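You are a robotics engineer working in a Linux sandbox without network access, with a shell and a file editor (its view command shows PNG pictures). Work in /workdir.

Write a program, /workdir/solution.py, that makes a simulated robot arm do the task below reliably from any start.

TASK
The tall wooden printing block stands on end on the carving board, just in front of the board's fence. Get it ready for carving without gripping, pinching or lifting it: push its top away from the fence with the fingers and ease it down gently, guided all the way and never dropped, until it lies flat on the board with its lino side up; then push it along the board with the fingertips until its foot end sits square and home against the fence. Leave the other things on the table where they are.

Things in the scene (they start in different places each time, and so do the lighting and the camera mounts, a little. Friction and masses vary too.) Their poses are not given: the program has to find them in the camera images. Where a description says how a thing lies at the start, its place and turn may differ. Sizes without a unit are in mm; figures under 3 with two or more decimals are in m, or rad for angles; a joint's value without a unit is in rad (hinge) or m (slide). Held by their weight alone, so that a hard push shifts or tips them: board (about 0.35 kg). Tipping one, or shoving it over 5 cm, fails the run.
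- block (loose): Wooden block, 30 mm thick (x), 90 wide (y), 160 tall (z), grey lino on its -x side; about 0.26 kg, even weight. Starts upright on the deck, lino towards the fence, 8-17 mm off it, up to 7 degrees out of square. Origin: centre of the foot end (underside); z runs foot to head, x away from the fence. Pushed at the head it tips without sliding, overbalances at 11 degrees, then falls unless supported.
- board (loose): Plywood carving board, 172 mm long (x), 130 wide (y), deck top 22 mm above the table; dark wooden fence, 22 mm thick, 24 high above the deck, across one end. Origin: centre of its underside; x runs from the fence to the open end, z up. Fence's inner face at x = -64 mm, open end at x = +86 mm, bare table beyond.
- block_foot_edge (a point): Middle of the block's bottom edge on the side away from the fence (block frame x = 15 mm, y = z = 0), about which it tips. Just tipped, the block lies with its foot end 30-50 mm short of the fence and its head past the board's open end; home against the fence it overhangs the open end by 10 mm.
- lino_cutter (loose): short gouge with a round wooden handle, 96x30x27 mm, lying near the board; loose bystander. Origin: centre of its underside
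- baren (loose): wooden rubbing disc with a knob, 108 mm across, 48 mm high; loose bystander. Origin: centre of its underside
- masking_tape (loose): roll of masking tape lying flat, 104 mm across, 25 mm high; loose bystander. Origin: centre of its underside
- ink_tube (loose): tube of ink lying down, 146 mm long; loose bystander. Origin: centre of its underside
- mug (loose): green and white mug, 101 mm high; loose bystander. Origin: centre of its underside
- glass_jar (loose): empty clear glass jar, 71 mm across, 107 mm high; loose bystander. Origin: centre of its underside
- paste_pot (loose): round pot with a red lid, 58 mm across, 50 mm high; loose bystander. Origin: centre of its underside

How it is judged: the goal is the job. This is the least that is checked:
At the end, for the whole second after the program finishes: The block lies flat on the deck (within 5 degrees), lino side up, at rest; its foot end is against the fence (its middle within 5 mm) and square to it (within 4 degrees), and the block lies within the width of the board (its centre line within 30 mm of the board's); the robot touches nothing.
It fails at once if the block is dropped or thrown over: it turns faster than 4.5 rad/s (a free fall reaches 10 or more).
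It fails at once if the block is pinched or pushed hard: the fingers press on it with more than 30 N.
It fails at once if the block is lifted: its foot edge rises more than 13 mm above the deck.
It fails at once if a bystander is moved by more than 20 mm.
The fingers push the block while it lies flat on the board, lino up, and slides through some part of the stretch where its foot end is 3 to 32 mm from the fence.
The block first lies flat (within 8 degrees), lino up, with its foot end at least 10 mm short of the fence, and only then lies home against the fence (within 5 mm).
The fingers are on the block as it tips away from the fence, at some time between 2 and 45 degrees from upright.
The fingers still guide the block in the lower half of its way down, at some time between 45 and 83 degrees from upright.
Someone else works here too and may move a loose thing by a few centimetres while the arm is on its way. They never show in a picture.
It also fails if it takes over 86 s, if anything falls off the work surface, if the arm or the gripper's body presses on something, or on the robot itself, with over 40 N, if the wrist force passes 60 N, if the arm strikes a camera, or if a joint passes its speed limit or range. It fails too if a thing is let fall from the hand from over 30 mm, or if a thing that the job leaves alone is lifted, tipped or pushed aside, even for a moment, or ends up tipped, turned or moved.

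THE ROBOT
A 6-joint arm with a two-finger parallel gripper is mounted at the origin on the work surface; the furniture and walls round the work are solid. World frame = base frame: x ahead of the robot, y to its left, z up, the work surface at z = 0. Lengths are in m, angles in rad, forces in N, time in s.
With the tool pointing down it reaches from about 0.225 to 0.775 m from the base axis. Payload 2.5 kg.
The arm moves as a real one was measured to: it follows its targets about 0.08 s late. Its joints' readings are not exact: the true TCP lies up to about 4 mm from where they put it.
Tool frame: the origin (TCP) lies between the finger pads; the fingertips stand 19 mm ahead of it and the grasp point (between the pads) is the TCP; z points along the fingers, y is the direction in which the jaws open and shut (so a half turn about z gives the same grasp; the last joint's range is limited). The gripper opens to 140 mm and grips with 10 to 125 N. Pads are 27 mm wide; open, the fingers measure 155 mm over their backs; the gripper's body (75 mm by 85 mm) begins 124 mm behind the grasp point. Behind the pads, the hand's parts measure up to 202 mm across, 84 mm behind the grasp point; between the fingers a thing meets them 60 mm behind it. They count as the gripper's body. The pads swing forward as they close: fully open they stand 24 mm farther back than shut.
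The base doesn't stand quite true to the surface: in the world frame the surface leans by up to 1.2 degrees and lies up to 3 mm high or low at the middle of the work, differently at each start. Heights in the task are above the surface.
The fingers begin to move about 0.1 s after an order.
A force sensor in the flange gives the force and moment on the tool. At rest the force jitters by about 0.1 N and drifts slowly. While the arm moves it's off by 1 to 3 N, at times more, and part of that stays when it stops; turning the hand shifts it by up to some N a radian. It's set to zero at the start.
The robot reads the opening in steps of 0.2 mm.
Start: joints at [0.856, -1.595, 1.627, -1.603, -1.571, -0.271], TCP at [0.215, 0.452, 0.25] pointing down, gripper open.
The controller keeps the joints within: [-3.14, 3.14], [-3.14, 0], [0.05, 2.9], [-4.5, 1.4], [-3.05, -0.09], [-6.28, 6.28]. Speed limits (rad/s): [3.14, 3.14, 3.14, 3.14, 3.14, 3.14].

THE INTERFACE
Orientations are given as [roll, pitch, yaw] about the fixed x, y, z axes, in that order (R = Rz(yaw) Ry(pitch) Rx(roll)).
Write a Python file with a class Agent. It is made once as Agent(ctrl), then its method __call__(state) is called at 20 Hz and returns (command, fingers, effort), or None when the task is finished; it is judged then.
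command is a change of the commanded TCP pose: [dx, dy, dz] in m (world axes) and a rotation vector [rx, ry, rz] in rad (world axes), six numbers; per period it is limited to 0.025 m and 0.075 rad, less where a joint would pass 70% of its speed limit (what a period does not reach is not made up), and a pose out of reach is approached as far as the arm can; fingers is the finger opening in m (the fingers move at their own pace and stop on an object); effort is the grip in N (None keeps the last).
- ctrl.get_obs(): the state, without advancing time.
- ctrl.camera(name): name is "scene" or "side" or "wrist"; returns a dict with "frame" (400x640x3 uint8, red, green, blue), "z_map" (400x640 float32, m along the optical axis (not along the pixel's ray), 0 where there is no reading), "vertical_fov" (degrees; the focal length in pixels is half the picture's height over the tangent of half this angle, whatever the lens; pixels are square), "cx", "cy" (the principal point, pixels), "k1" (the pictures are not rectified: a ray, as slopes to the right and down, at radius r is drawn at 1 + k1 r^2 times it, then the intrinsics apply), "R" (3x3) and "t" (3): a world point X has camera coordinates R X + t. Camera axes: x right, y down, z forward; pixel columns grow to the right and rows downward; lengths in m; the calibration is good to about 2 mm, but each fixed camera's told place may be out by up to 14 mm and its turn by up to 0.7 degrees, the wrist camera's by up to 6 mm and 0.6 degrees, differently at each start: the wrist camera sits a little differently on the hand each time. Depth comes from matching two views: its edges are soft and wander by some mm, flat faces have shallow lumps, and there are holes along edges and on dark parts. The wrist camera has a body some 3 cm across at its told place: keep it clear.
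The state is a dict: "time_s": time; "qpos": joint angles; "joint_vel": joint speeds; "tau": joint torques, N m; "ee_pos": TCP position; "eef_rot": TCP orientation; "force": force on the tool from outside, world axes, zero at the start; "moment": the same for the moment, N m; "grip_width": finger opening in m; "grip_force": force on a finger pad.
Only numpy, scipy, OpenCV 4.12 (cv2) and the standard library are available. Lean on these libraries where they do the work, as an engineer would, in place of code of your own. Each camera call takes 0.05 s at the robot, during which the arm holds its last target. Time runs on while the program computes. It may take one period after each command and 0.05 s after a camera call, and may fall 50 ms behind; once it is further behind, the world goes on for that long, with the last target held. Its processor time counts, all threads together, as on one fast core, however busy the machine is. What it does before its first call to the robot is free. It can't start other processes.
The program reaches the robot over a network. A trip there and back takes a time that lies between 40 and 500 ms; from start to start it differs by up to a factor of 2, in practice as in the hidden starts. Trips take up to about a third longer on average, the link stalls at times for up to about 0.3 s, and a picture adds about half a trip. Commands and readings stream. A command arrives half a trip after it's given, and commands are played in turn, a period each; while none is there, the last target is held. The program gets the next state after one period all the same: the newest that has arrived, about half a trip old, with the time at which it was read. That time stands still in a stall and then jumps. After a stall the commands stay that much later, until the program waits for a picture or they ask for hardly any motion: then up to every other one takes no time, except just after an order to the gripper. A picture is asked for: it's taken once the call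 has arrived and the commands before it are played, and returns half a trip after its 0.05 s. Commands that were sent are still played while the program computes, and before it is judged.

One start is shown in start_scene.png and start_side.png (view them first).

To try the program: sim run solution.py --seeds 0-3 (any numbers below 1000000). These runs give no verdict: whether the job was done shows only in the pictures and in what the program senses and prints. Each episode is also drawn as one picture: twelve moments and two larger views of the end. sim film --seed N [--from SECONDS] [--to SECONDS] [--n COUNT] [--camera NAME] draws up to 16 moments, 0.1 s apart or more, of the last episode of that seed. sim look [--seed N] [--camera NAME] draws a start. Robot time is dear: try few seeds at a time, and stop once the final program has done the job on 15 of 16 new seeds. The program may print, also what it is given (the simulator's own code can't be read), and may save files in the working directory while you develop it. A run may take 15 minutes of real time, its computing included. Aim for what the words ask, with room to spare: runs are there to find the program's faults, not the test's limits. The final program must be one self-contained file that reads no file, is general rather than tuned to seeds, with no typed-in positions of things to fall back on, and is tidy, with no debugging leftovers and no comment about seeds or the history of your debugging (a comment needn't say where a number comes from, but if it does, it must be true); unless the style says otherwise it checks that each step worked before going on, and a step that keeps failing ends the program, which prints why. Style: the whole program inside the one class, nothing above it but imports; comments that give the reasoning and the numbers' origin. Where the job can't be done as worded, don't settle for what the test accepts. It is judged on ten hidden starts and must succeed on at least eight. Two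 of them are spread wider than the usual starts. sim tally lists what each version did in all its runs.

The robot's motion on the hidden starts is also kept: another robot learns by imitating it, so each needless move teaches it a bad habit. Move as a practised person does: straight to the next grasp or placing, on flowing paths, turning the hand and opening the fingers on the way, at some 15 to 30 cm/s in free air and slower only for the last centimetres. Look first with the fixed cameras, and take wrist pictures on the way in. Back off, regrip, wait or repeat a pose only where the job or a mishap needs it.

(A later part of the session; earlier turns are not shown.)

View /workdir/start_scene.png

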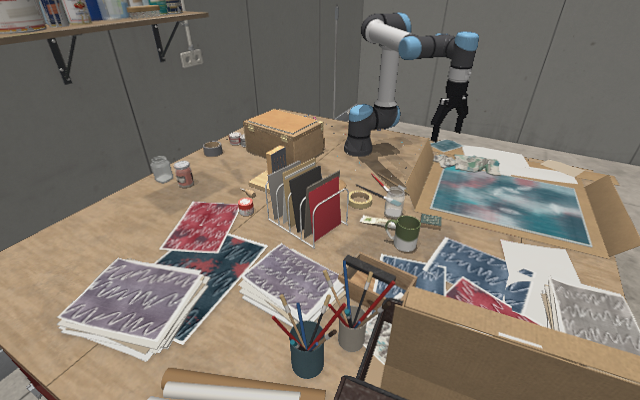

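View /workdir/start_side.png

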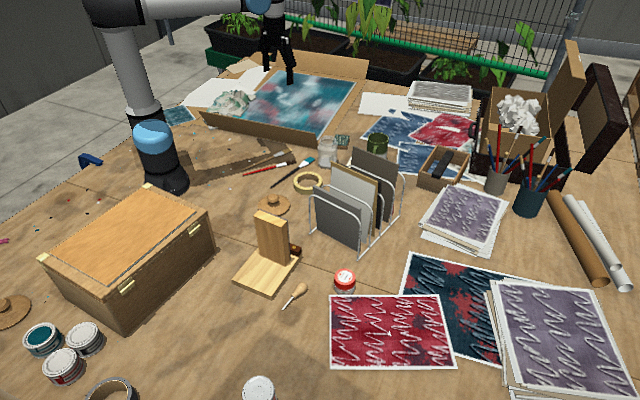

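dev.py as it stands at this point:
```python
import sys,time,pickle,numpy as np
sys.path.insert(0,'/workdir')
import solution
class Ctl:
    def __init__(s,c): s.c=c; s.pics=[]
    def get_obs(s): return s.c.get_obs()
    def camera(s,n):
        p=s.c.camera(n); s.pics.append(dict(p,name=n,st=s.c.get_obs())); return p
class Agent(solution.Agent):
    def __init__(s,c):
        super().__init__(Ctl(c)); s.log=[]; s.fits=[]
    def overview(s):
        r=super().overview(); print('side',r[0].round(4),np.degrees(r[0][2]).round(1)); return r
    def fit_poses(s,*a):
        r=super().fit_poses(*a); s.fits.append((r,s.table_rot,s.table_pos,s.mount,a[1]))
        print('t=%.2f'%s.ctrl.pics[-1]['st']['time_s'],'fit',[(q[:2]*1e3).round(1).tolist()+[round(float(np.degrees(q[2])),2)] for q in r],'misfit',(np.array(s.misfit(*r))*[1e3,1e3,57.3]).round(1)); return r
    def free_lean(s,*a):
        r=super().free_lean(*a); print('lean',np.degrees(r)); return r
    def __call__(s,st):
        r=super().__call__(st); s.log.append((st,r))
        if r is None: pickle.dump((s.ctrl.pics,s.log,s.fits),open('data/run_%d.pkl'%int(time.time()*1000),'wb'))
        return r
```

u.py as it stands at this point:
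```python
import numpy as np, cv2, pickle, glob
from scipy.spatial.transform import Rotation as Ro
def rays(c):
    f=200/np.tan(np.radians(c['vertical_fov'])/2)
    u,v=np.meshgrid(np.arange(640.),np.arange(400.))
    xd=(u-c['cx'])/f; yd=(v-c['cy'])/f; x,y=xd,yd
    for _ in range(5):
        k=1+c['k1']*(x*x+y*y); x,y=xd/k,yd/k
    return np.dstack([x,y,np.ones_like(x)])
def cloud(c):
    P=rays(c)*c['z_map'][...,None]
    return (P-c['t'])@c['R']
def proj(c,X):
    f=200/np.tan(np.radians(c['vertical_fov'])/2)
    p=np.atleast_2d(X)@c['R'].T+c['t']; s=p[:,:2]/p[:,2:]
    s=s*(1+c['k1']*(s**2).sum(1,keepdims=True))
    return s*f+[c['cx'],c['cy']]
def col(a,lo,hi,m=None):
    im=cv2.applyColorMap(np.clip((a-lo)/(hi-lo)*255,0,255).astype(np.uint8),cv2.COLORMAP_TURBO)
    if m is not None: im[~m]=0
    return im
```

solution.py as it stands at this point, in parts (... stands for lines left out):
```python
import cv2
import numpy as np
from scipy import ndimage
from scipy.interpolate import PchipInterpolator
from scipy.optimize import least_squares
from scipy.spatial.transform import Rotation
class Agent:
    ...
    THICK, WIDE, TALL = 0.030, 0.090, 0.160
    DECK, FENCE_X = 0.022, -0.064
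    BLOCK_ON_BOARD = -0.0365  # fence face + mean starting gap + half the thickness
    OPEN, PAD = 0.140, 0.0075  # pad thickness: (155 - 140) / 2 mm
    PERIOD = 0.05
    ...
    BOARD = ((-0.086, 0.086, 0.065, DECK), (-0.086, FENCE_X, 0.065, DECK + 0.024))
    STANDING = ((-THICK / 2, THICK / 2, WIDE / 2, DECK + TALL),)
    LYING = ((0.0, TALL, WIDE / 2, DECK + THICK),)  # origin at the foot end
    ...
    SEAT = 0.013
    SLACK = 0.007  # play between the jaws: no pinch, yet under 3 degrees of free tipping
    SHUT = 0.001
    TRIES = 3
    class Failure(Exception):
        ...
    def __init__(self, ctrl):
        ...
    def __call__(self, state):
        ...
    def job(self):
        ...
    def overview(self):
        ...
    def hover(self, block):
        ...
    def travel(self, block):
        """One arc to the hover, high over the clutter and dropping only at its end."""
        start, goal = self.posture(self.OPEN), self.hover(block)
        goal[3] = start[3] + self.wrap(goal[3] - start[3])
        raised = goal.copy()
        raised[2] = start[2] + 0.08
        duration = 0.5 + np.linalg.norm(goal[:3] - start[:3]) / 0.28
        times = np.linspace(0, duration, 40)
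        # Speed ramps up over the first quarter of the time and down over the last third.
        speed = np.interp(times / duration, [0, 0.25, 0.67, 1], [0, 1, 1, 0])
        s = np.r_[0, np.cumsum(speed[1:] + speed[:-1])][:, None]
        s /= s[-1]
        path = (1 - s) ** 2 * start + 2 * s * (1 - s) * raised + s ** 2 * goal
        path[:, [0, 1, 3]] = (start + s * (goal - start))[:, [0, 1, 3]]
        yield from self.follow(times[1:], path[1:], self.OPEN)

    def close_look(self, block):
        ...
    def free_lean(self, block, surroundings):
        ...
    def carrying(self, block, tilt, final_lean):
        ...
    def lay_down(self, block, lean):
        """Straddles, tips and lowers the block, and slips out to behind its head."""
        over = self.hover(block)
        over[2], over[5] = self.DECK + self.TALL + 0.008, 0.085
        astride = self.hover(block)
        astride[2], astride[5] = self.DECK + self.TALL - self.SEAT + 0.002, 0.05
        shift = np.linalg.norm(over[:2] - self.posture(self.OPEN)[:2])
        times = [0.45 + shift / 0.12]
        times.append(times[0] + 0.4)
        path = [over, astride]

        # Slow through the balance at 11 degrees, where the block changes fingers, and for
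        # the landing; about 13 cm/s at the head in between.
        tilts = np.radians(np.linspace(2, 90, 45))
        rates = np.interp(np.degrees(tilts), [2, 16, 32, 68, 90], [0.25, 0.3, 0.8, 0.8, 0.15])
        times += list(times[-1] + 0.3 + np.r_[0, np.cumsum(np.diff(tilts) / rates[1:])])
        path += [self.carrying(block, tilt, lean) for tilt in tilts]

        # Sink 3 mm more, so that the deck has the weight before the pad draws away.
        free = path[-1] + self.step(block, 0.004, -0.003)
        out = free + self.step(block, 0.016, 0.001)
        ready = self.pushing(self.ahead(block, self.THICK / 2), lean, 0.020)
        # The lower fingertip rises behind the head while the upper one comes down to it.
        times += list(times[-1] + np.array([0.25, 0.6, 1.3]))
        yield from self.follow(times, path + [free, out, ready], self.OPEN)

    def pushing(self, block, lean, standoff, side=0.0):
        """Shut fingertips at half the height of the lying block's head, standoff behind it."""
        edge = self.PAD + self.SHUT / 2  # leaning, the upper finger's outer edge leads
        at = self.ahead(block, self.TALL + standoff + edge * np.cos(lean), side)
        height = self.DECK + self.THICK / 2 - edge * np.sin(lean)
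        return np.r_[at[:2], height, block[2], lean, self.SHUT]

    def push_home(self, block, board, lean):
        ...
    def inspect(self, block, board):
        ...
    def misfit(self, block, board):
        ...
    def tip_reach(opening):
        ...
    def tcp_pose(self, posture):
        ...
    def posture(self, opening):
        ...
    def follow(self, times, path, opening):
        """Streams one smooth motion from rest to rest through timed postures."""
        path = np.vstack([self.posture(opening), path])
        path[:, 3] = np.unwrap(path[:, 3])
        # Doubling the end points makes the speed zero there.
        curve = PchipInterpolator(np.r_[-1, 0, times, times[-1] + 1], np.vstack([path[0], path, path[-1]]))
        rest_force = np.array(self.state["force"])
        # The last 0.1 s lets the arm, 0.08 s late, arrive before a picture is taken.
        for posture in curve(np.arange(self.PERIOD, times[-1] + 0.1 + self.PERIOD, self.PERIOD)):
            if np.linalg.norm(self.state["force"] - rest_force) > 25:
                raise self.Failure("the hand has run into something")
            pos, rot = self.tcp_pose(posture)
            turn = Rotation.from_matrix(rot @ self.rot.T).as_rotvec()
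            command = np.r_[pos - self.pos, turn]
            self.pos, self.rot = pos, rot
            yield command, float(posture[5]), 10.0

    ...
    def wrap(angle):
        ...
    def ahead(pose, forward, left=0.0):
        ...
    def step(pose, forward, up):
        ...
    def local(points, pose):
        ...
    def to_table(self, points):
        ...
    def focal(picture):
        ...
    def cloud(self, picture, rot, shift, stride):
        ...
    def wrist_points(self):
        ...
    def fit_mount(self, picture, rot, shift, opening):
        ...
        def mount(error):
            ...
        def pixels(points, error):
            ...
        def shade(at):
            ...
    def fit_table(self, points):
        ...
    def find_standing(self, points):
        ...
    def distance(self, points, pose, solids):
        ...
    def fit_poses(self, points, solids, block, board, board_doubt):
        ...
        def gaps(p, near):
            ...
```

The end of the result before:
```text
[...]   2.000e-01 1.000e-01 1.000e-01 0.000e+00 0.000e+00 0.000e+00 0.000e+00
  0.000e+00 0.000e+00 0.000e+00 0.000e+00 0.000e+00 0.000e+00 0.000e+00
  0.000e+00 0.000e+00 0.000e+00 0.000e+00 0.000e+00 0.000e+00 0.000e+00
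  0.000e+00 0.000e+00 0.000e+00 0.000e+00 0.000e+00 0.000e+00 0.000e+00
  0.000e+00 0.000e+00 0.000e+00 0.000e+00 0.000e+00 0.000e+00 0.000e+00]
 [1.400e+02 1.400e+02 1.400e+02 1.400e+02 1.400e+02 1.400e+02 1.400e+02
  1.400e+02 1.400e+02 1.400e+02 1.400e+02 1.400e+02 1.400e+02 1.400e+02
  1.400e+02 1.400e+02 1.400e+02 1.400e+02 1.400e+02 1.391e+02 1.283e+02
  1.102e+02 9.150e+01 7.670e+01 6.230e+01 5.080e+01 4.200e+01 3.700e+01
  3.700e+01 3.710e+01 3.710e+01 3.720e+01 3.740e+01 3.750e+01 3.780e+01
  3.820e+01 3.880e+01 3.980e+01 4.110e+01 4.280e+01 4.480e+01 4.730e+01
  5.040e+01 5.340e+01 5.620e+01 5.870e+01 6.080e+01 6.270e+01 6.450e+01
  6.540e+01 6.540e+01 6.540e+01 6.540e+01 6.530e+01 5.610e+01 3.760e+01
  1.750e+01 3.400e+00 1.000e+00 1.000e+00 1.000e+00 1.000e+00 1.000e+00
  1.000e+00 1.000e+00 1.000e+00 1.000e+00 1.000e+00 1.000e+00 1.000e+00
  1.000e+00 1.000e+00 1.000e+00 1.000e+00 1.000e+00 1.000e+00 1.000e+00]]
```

```bash
cd /workdir; python3 - <<'E'
s=open('solution.py').read()
s=s.replace("""        # The last 0.1 s lets the arm, 0.08 s late, arrive before a picture is taken.
        for posture in curve(np.arange(self.PERIOD, times[-1] + 0.1 + self.PERIOD, self.PERIOD)):
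""","""        # A posture is square to the table; any roll left in the hand fades over the first leg.
        roll = Rotation.from_matrix(self.rot @ self.tcp_pose(path[0])[1].T).as_rotvec()
        # The last 0.1 s lets the arm, 0.08 s late, arrive before a picture is taken.
        for now in np.arange(self.PERIOD, times[-1] + 0.1 + self.PERIOD, self.PERIOD):
""")
s=s.replace("""            pos, rot = self.tcp_pose(posture)
""","""            posture = curve(now)
            pos, rot = self.tcp_pose(posture)
            rot = Rotation.from_rotvec(roll * max(0, 1 - now / 0.5)).as_matrix() @ rot
""").replace("fades over the first leg","fades out in 0.5 s")
s=s.replace("duration = 0.5 + np.linalg.norm(goal[:3] - start[:3]) / 0.28","duration = 0.7 + np.linalg.norm(goal[:3] - start[:3]) / 0.28")
s=s.replace("""up over the first quarter of the time and down over the last third.
        speed = np.interp(times / duration, [0, 0.25, 0.67, 1], [0, 1, 1, 0])""","""up to 28 cm/s in 0.6 s and down again in 0.8 s.
        speed = np.minimum(1, np.minimum(times / 0.6, (duration - times) / 0.8))""")
open('solution.py','w').write(s)
E
sim run dev.py --seeds 1-2
```

```text
seed 1: ran (13.71 s, 0.05 s of it while the program computed)
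  peaks (forces smoothed over 0.04 s; joint_speed as a share of its limit): {'wrist_N': 5.43, 'joint_speed': 0.22}
  printed:
    side [ 0.5157 -0.0832 -1.2513] -71.7
    t=3.32 fit [[503.4, -73.4, -71.98], [517.2, -107.9, -72.49]] misfit [27.  -2.8  0.5]
    lean 50.0
    t=9.50 fit [[508.0, -83.9, -73.72], [519.5, -104.5, -72.12]] misfit [40.9 -4.6 -1.6]
    After 0 pushes: 40.9 mm from the fence, -1.6 deg out of square, -5 mm off centre.
    t=12.38 fit [[496.1, -44.1, -71.98], [518.7, -103.5, -72.11]] misfit [ 0.6 -3.2  0.1]
    After 1 pushes: 0.6 mm from the fence, 0.1 deg out of square, -3 mm off centre.
    Done: the block lies home against the fence.
seed 2: ran (14.36 s, 0.06 s of it while the program computed)
  peaks (forces smoothed over 0.04 s; joint_speed as a share of its limit): {'wrist_N': 6.09, 'joint_speed': 0.23}
  printed:
    side [ 0.5718 -0.189  -1.8678] -107.0
    t=3.82 fit [[552.2, -189.6, -113.38], [536.8, -225.6, -106.11]] misfit [25.1  4.8 -7.3]
    lean 50.0
    t=10.12 fit [[543.9, -200.3, -112.53], [534.7, -220.0, -105.57]] misfit [42.5  3.6 -7. ]
    After 0 pushes: 42.5 mm from the fence, -7.0 deg out of square, 4 mm off centre.
    t=13.03 fit [[551.8, -158.0, -105.75], [536.1, -219.6, -105.86]] misfit [ 0.4 -1.8  0.1]
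    After 1 pushes: 0.4 mm from the fence, 0.1 deg out of square, -2 mm off centre.
    Done: the block lies home against the fence.
seed 1 drawn, picture: /workdir/pics/film_5_1.png
seed 2 drawn, picture: /workdir/pics/film_5_2.png
2 run
```

```bash
cd /workdir; cat > ov.py <<'E'
from u import *
import solution,sys
A=solution.Agent
rows=[]
for fn in sorted(glob.glob('data/run*'))[-int(sys.argv[1]):]:
    pics,log,fits=pickle.load(open(fn,'rb')); ims=[]
    for c,(r,TR,Tp,mt,sol) in zip([p for p in pics if p['name']=='wrist'],fits):
        Rt=Ro.from_euler('xyz',c['st']['eef_rot']).as_matrix(); R=mt[0]@Rt.T; k=dict(c,R=R,t=mt[1]-R@c['st']['ee_pos'])
        im=c['frame'][...,::-1].copy()
        for pose,sols,cl in((r[0],sol,(0,0,255)),(r[1],A.BOARD,(255,0,0))):
            for x0,x1,h,top in sols:
                P=np.array([np.r_[A.ahead(pose,x,y)[:2],top] for x,y in((x0,h),(x1,h),(x1,-h),(x0,-h))])@TR.T+Tp
                cv2.polylines(im,[(proj(k,P)*16).astype(np.int32)],True,cl,1,cv2.LINE_AA,4)
        ims.append(im)
    rows.append(np.hstack((ims+[ims[0]*0]*3)[:3]))
cv2.imwrite('m.png',np.vstack(rows))
E
python3 ov.py 2; sim film --seed 2 --from 4.6 --to 12.5 --n 16 --camera side
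```

View /workdir/m.png

```text
picture: /workdir/pics/part_0_2.png
```

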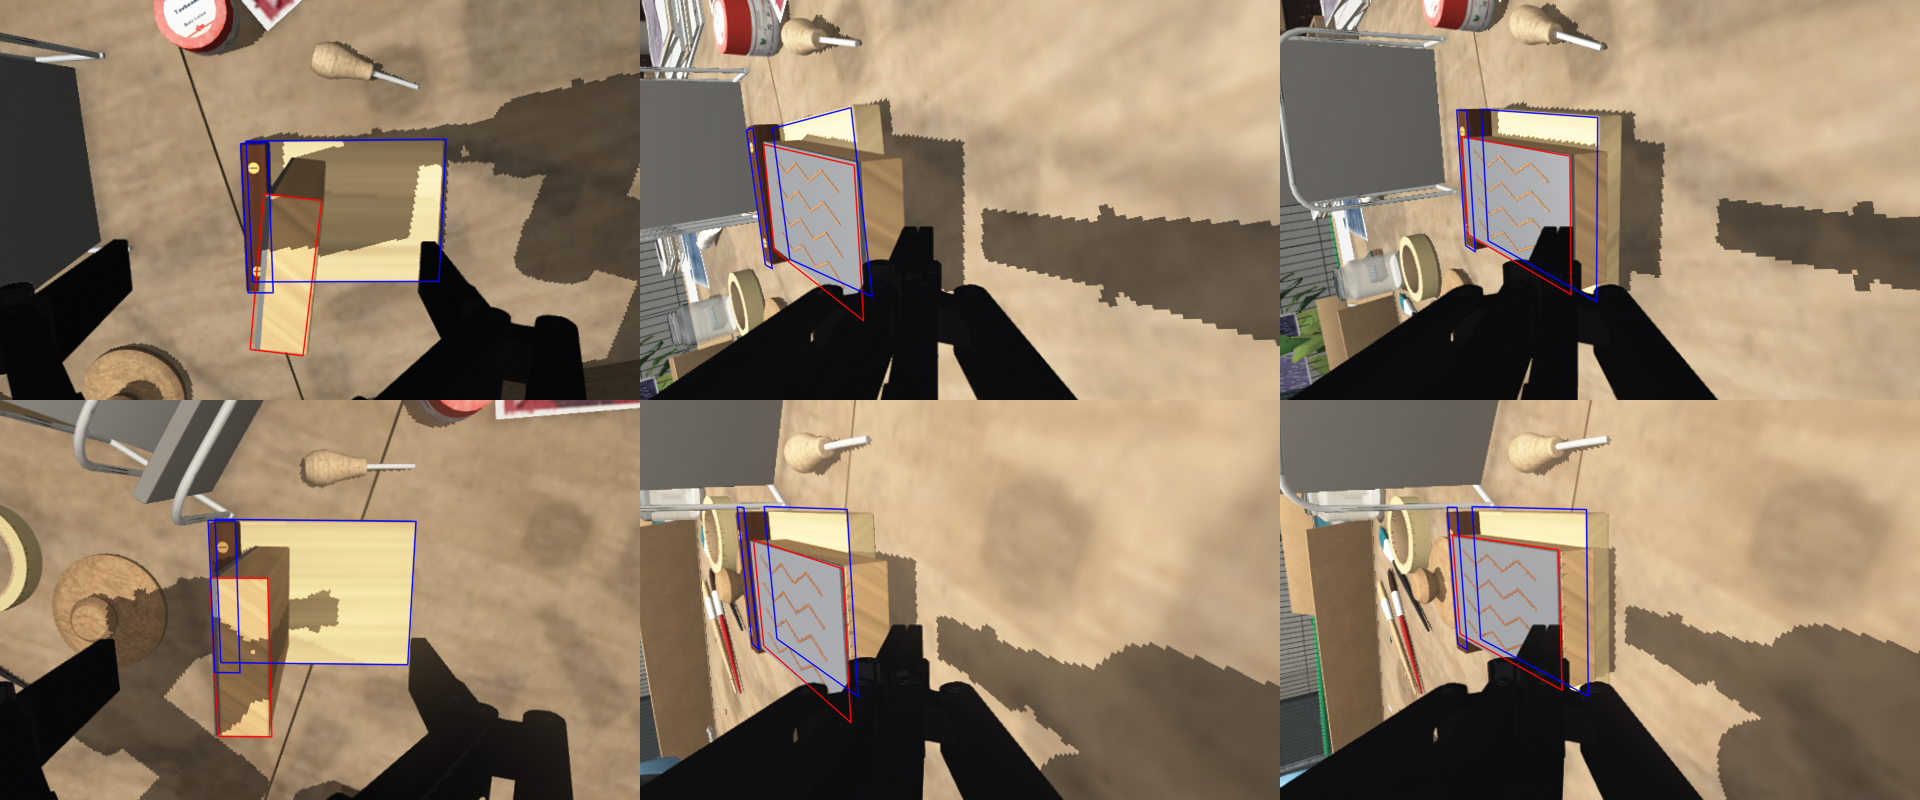

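View /workdir/pics/part_0_2.png

```bash
cd /workdir; cat > an.py <<'E'
from u import *
import solution,sys
ims=[]
for fn in sorted(glob.glob('data/run*'))[-int(sys.argv[1]):]:
    pics,log,fits=pickle.load(open(fn,'rb')); a=solution.Agent(None); row=[]
    print(fn)
    for c,(r,TR,Tp,mt,sol) in zip([p for p in pics if p['name']=='wrist'],fits):
        class C:
            camera=lambda s,n:c
            get_obs=lambda s:c['st']
        a.ctrl=C();a.mount=mt;a.table_rot=TR;a.table_pos=Tp
        P=a.to_table(a.wrist_points()); B=a.local(P,r[1]); K=a.local(P,r[0])
        t=(abs(B[:,2])<.006)&(B[:,0]>.11)&(B[:,0]<.17)&(abs(B[:,1])<.06)
        d=(abs(B[:,2]-.022)<.005)&(abs(B[:,0]-.01)<.06)&(abs(B[:,1])<.06)
        tp=(abs(K[:,2]-sol[0][3])<.005)&(a.distance(P,r[0],sol)<.004)
        print('  table@land %.1f deck %.1f top %.1f'%tuple(1e3*x for x in(np.median(B[t,2]),np.median(B[d,2])-.022,np.median(K[tp,2])-sol[0][3])))
        im=np.full((300,640,3),255,np.uint8)
        for m,cl in(((B[:,1]>.048)&(B[:,1]<.06),(255,0,0)),(abs(K[:,1])<.035,(0,0,255))):
            q=B[m];j=((q[:,0]+.1)*2400).astype(int);i=(250-q[:,2]*2400).astype(int);k=(i>=0)&(i<300)&(j>=0)&(j<640);im[i[k],j[k]]=cl
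        for x in(-.064,.086,a.local(np.r_[r[0][:2],0],r[1])[0]+.16): cv2.line(im,(int((x+.1)*2400),0),(int((x+.1)*2400),300),(0,200,0))
        row.append(im)
    ims.append(np.hstack(row[:3]))
    im=np.full((300,1920,3),255,np.uint8); T=np.array([s['time_s'] for s,_ in log]);F=np.array([s['force'] for s,_ in log]);F=a.local(F,np.r_[0,0,fits[0][0][0][2]])
    for k,cl in enumerate([(0,0,255),(0,160,0),(255,0,0)]): cv2.polylines(im,[np.c_[T*120,150-F[:,k]*12].astype(np.int32)],False,cl)
    cv2.polylines(im,[np.c_[T*120,300-np.array([s['ee_pos'][2] for s,_ in log])*1000].astype(np.int32)],False,(0,0,0))
    for t in range(16): cv2.putText(im,str(t),(t*120,295),0,.4,(0,0,0))
    ims.append(im)
cv2.imwrite('m.png',np.vstack(ims))
E
python3 an.py 2
```

View /workdir/m.png

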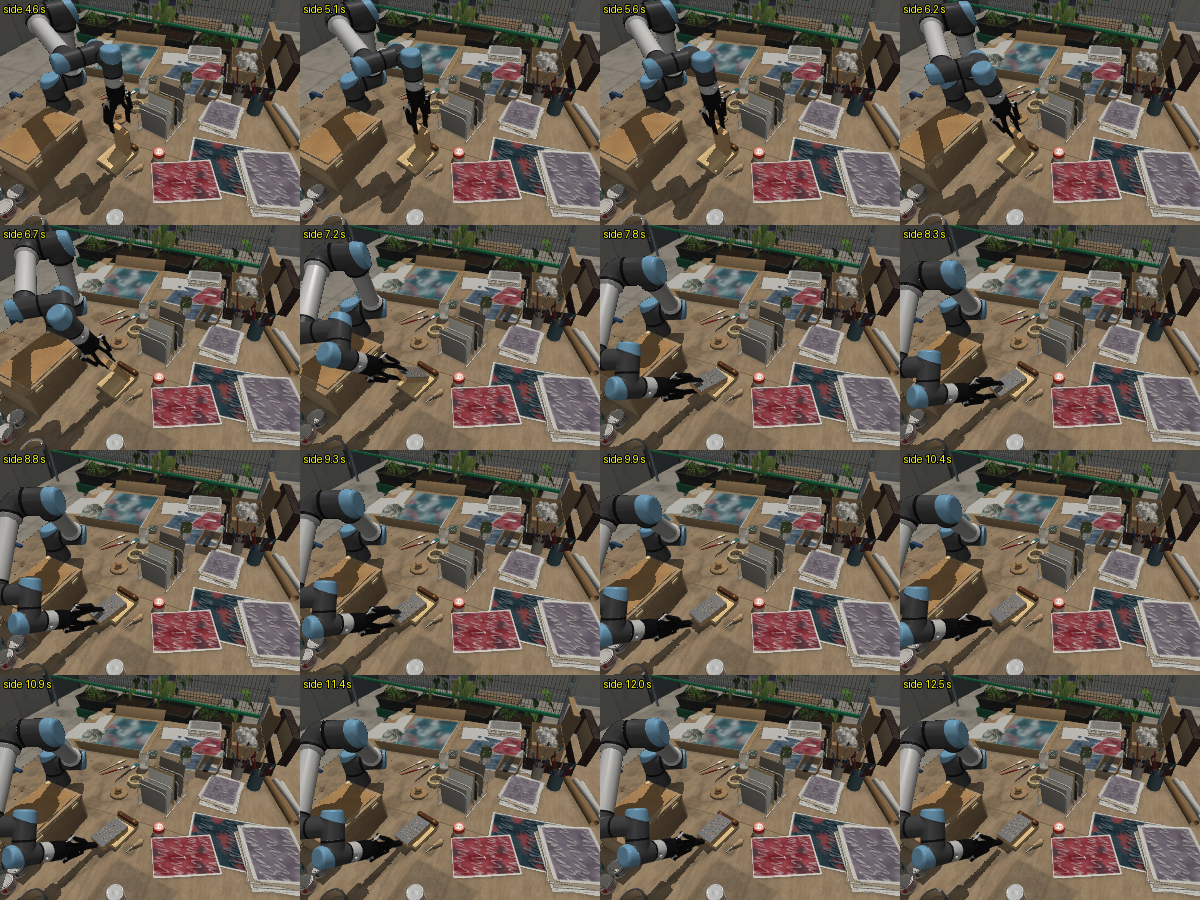

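```text
data/run_1799216207528.pkl
  table@land 0.0 deck 0.5 top -0.0
  table@land -1.7 deck -0.5 top -0.7
  table@land -1.2 deck -0.0 top -0.3
data/run_1799216214637.pkl
  table@land -0.0 deck 0.5 top 0.8
  table@land 1.0 deck 2.1 top 1.9
  table@land 0.8 deck 2.0 top 1.7
```

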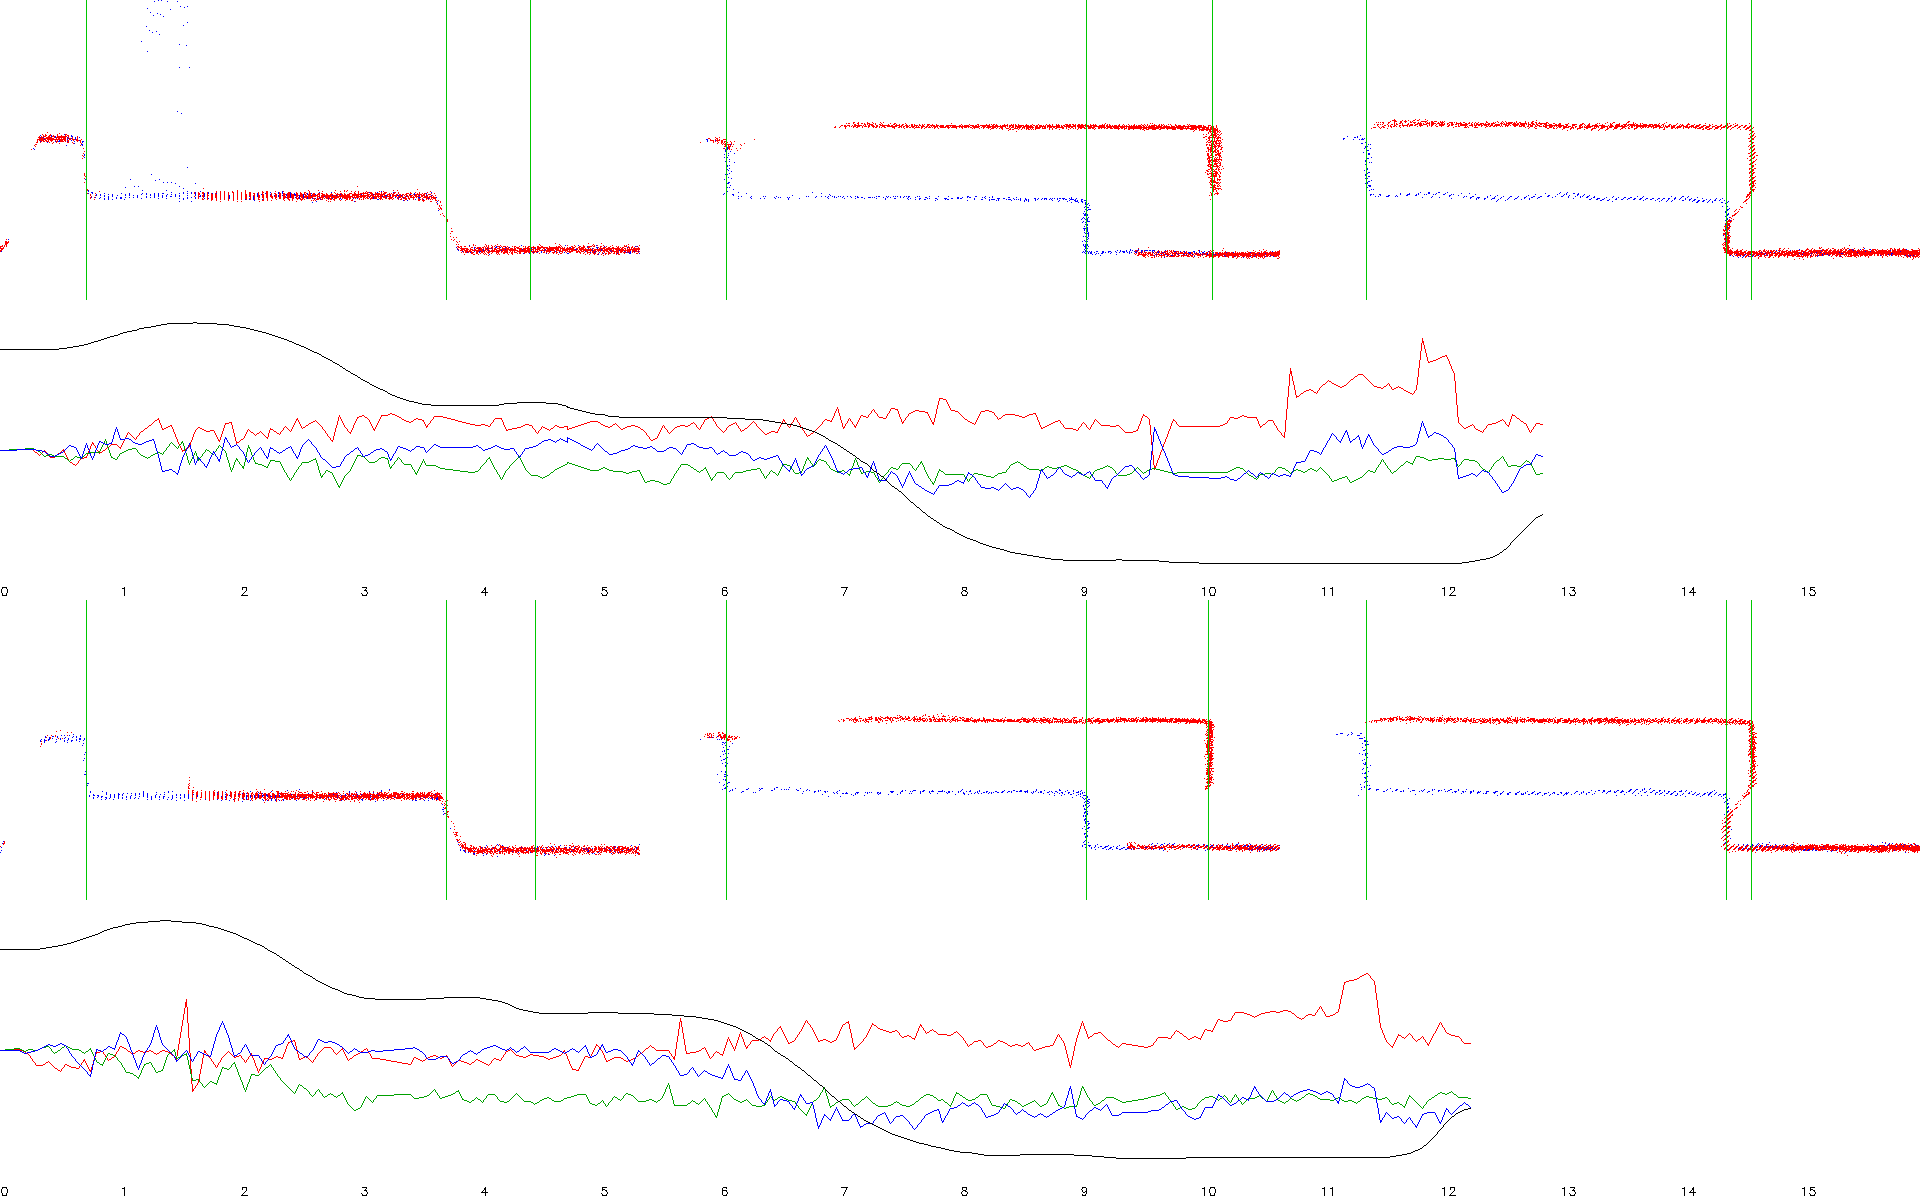

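```bash
cd /workdir; python3 - <<'E'
s=open('solution.py').read()
old=s[s.index("        ready = self.pushing(self.ahead"):s.index("    def pushing(")]
new='''        # The upper finger passes 8 mm over the lino and only then comes down to the lower.
        half = 0.022
        clear = np.r_[self.ahead(block, self.THICK / 2 + self.TALL + 0.008 + half * np.cos(lean))[:2],
                      self.DECK + self.THICK + 0.008 - half * np.sin(lean), block[2], lean, 2 * half]
        ready = self.pushing(self.ahead(block, self.THICK / 2), lean, 0.016)
        times += list(times[-1] + np.array([0.25, 0.55, 0.95, 1.45]))
        yield from self.follow(times, path + [free, out, clear, ready], self.OPEN)

'''
s=s.replace(old,new)
open('solution.py','w').write(s)
E
cat > off2.py <<'E'
from u import *
import solution,time
rng=np.random.default_rng(0)
for fn in sorted(glob.glob('data/run*')):
    pics,log,fits=pickle.load(open(fn,'rb'))
    class C:
        def camera(s,n): s.p=pics[0] if n=='side' else pics[1]; return s.p
        def get_obs(s): return s.p['st']
    a=solution.Agent(C()); b,S=a.overview(); t=time.process_time()
    r=a.fit_poses(a.to_table(S),a.STANDING,b,a.ahead(b,.0365),.05); print('side',np.degrees([b[2],r[0][2],fits[0][0][0][2]]).round(1),time.process_time()-t)
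    r,a.table_rot,a.table_pos,a.mount,_=fits[0]; P=a.to_table(a.wrist_points())
    for i in range(6):
        d=rng.uniform(-1,1,3)*[.03,.03,.25]; q=a.fit_poses(P,a.STANDING,r[0]+rng.uniform(-1,1,3)*[.008,.008,.1],r[1]+d,.05)
        print((d*[1e3,1e3,57]).round(0),((np.r_[q[0],q[1]]-np.r_[r[0],r[1]])*([1e3,1e3,57]*2)).round(1))
E
OMP_NUM_THREADS=1 python3 off2.py
```

```bash
cd /workdir; sim run dev.py --seeds 3-8 | grep -v -e After -e drawn; python3 an.py 6; python3 -c "
import cv2,numpy as np
m=cv2.imread('m.png'); cv2.imwrite('m2.png',np.vstack([m[i*600+300:i*600+600] for i in range(6)]))"; python3 ov.py 6
```

View /workdir/m2.png

View /workdir/m.png

```text
side [-107.  -113.2 -113.4] 0.08639450900000001
[  8. -14. -13.] [ 0.1  0.4  0.7  0.3  1.3 -0.6]
[ 6. 14.  1.] [ 0.2  0.3 -0.   0.3  1.  -0.5]
[ 21. -28.   7.] [ 0.  -0.  -0.  -0.2 -0.3 -0.2]
[-12.  -5. -13.] [ 0.2  0.3  0.5  0.4  1.3 -0.7]
[ 7. -7. 14.] [ 0.2  0.3 -0.   0.1  0.7 -0.4]
[ 11.  -7. -10.] [ 0.2  0.4  0.1  0.2  0.9 -0.5]
side [-71.7 -72.5 -72. ] 0.06982371200000004
[-1. 23. 12.] [-0.1  0.3 -0.1 -0.  -0.4 -0.1]
[  6. -10.  -3.] [ 0.  -0.  -0.1  0.  -0.1  0. ]
[-25.  20.   8.] [ 0.   0.1  0.1  0.  -0.4  0. ]
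[-10. -21.  -1.] [-0.  -0.  -0.2 -0.1 -0.1  0.1]
[ -6. -18. -12.] [-0.   0.1  0.1 -0.1 -0.2 -0.2]
[-18.  27.  -4.] [-0.1  0.5 -0.7 -0.  -0.4 -0.1]
```

```text
seed 3: ran (16.5 s, 0.07 s of it while the program computed)
  peaks (forces smoothed over 0.04 s; joint_speed as a share of its limit): {'wrist_N': 5.83, 'joint_speed': 0.23}
  printed:
    side [ 0.5261 -0.1135 -1.5946] -91.4
    t=3.38 fit [[506.9, -111.0, -91.19], [511.1, -149.9, -86.76]] misfit [25.  -2.  -4.4]
    lean 50.0
    t=9.71 fit [[506.6, -121.0, -91.64], [510.8, -147.7, -84.53]] misfit [37.  -1.6 -7.1]
    t=12.54 fit [[498.0, -83.6, -83.9], [512.1, -145.3, -86.63]] misfit [  1.6 -10.5   2.7]
    t=15.18 fit [[497.3, -80.7, -85.84], [514.6, -143.6, -86.53]] misfit [  0.1 -13.4   0.7]
    Done: the block lies home against the fence.
seed 4: ran (14.57 s, 0.12 s of it while the program computed)
  peaks (forces smoothed over 0.04 s; joint_speed as a share of its limit): {'wrist_N': 6.33, 'joint_speed': 0.22}
  printed:
    side [ 0.637  -0.2092 -1.8824] -107.9
    t=3.96 fit [[630.5, -198.6, -111.76], [622.8, -234.0, -107.18]] misfit [28.  -3.1 -4.6]
    lean 50.0
    t=10.38 fit [[624.3, -208.2, -111.26], [621.1, -229.4, -105.39]] misfit [42.7 -2.5 -5.9]
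    t=13.26 fit [[630.9, -165.2, -104.93], [621.0, -228.7, -105.3]] misfit [ 0.1 -7.2  0.4]
    Done: the block lies home against the fence.
seed 5: ran (14.51 s)
  peaks (forces smoothed over 0.04 s; joint_speed as a share of its limit): {'wrist_N': 5.26, 'joint_speed': 0.22}
  printed:
    side [ 0.6278 -0.1616 -1.7493] -100.2
    t=3.92 fit [[621.0, -149.2, -103.13], [617.0, -188.6, -98.6]] misfit [24.5 -1.9 -4.5]
    lean 50.0
    t=10.30 fit [[617.6, -158.0, -104.77], [616.2, -183.5, -98.43]] misfit [38.6 -2.3 -6.3]
    t=13.18 fit [[620.8, -117.8, -98.8], [615.3, -182.5, -97.79]] misfit [-0.9 -3.4 -1. ]
    Done: the block lies home against the fence.
seed 6: ran (14.25 s)
  peaks (forces smoothed over 0.04 s; joint_speed as a share of its limit): {'wrist_N': 6.05, 'joint_speed': 0.24}
  printed:
    side [ 0.5038 -0.1526 -1.7244] -98.8
    t=3.62 fit [[488.1, -166.5, -95.58], [483.0, -198.6, -94.9]] misfit [31.6  2.3 -0.7]
    lean 50.0
    t=9.92 fit [[487.2, -176.6, -97.16], [484.8, -194.6, -93.62]] misfit [45.9  1.3 -3.5]
    t=12.93 fit [[489.2, -130.1, -93.69], [484.7, -192.8, -94.9]] misfit [ 1.2 -0.9  1.2]
    Done: the block lies home against the fence.
seed 7: ran (9.71 s, 0.05 s of it while the program computed)
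  peaks (forces smoothed over 0.04 s; joint_speed as a share of its limit): {'wrist_N': 41.5, 'joint_speed': 0.68}
  printed:
    side [ 0.6478 -0.1501 -1.2566] -72.0
    t=3.83 fit [[648.0, -154.8, -71.53], [651.5, -193.1, -72.46]] misfit [26.5  8.2  0.9]
    lean 50.0
    Stopped: the hand has run into something.
seed 8: ran (14.12 s, 0.06 s of it while the program computed)
  peaks (forces smoothed over 0.04 s; joint_speed as a share of its limit): {'wrist_N': 6.84, 'joint_speed': 0.24}
  printed:
    side [ 0.4545 -0.1061 -1.2188] -69.8
    t=3.41 fit [[444.0, -86.7, -79.68], [452.8, -116.8, -78.35]] misfit [32.8 -2.5 -1.3]
    lean 50.0
    t=9.82 fit [[446.8, -95.3, -80.46], [456.1, -112.4, -77.63]] misfit [45.3 -5.4 -2.8]
    t=12.80 fit [[436.7, -50.6, -77.74], [454.6, -111.9, -77.67]] misfit [ 0.2 -4.4 -0.1]
    Done: the block lies home against the fence.
6 run
data/run_1799216349759.pkl
  table@land -0.1 deck 0.5 top 0.7
  table@land 0.2 deck 1.2 top 1.3
  table@land 0.1 deck 1.1 top 1.2
data/run_1799216351707.pkl
  table@land -0.1 deck 0.5 top 0.5
  table@land 0.3 deck 2.0 top 1.3
  table@land 0.7 deck 1.9 top 1.8
data/run_1799216352366.pkl
  table@land 0.0 deck 0.4 top 0.5
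  table@land -1.3 deck 0.1 top -0.5
  table@land -1.0 deck 0.0 top -0.0
data/run_1799216353076.pkl
  table@land -0.1 deck 0.4 top 0.3
  table@land 0.3 deck 1.6 top 1.1
  table@land 0.5 deck 1.4 top 1.2
  table@land 0.0 deck 1.1 top 1.0
data/run_1799216376269.pkl
  table@land -1.2 deck -0.4 top 0.3
data/run_1799216389748.pkl
  table@land -0.1 deck 0.4 top 0.5
  table@land 0.7 deck 2.1 top 1.7
  table@land 1.0 deck 2.3 top 2.2
Traceback (most recent call last):
  File "/workdir/an.py", line 28, in <module>
    cv2.imwrite('m.png',np.vstack(ims))
                        ~~~~~~~~~^^^^^
ValueError: all the input array dimensions except for the concatenation axis must match exactly, but along dimension 1, the array at index 0 has size 1920 and the array at index 8 has size 640
```

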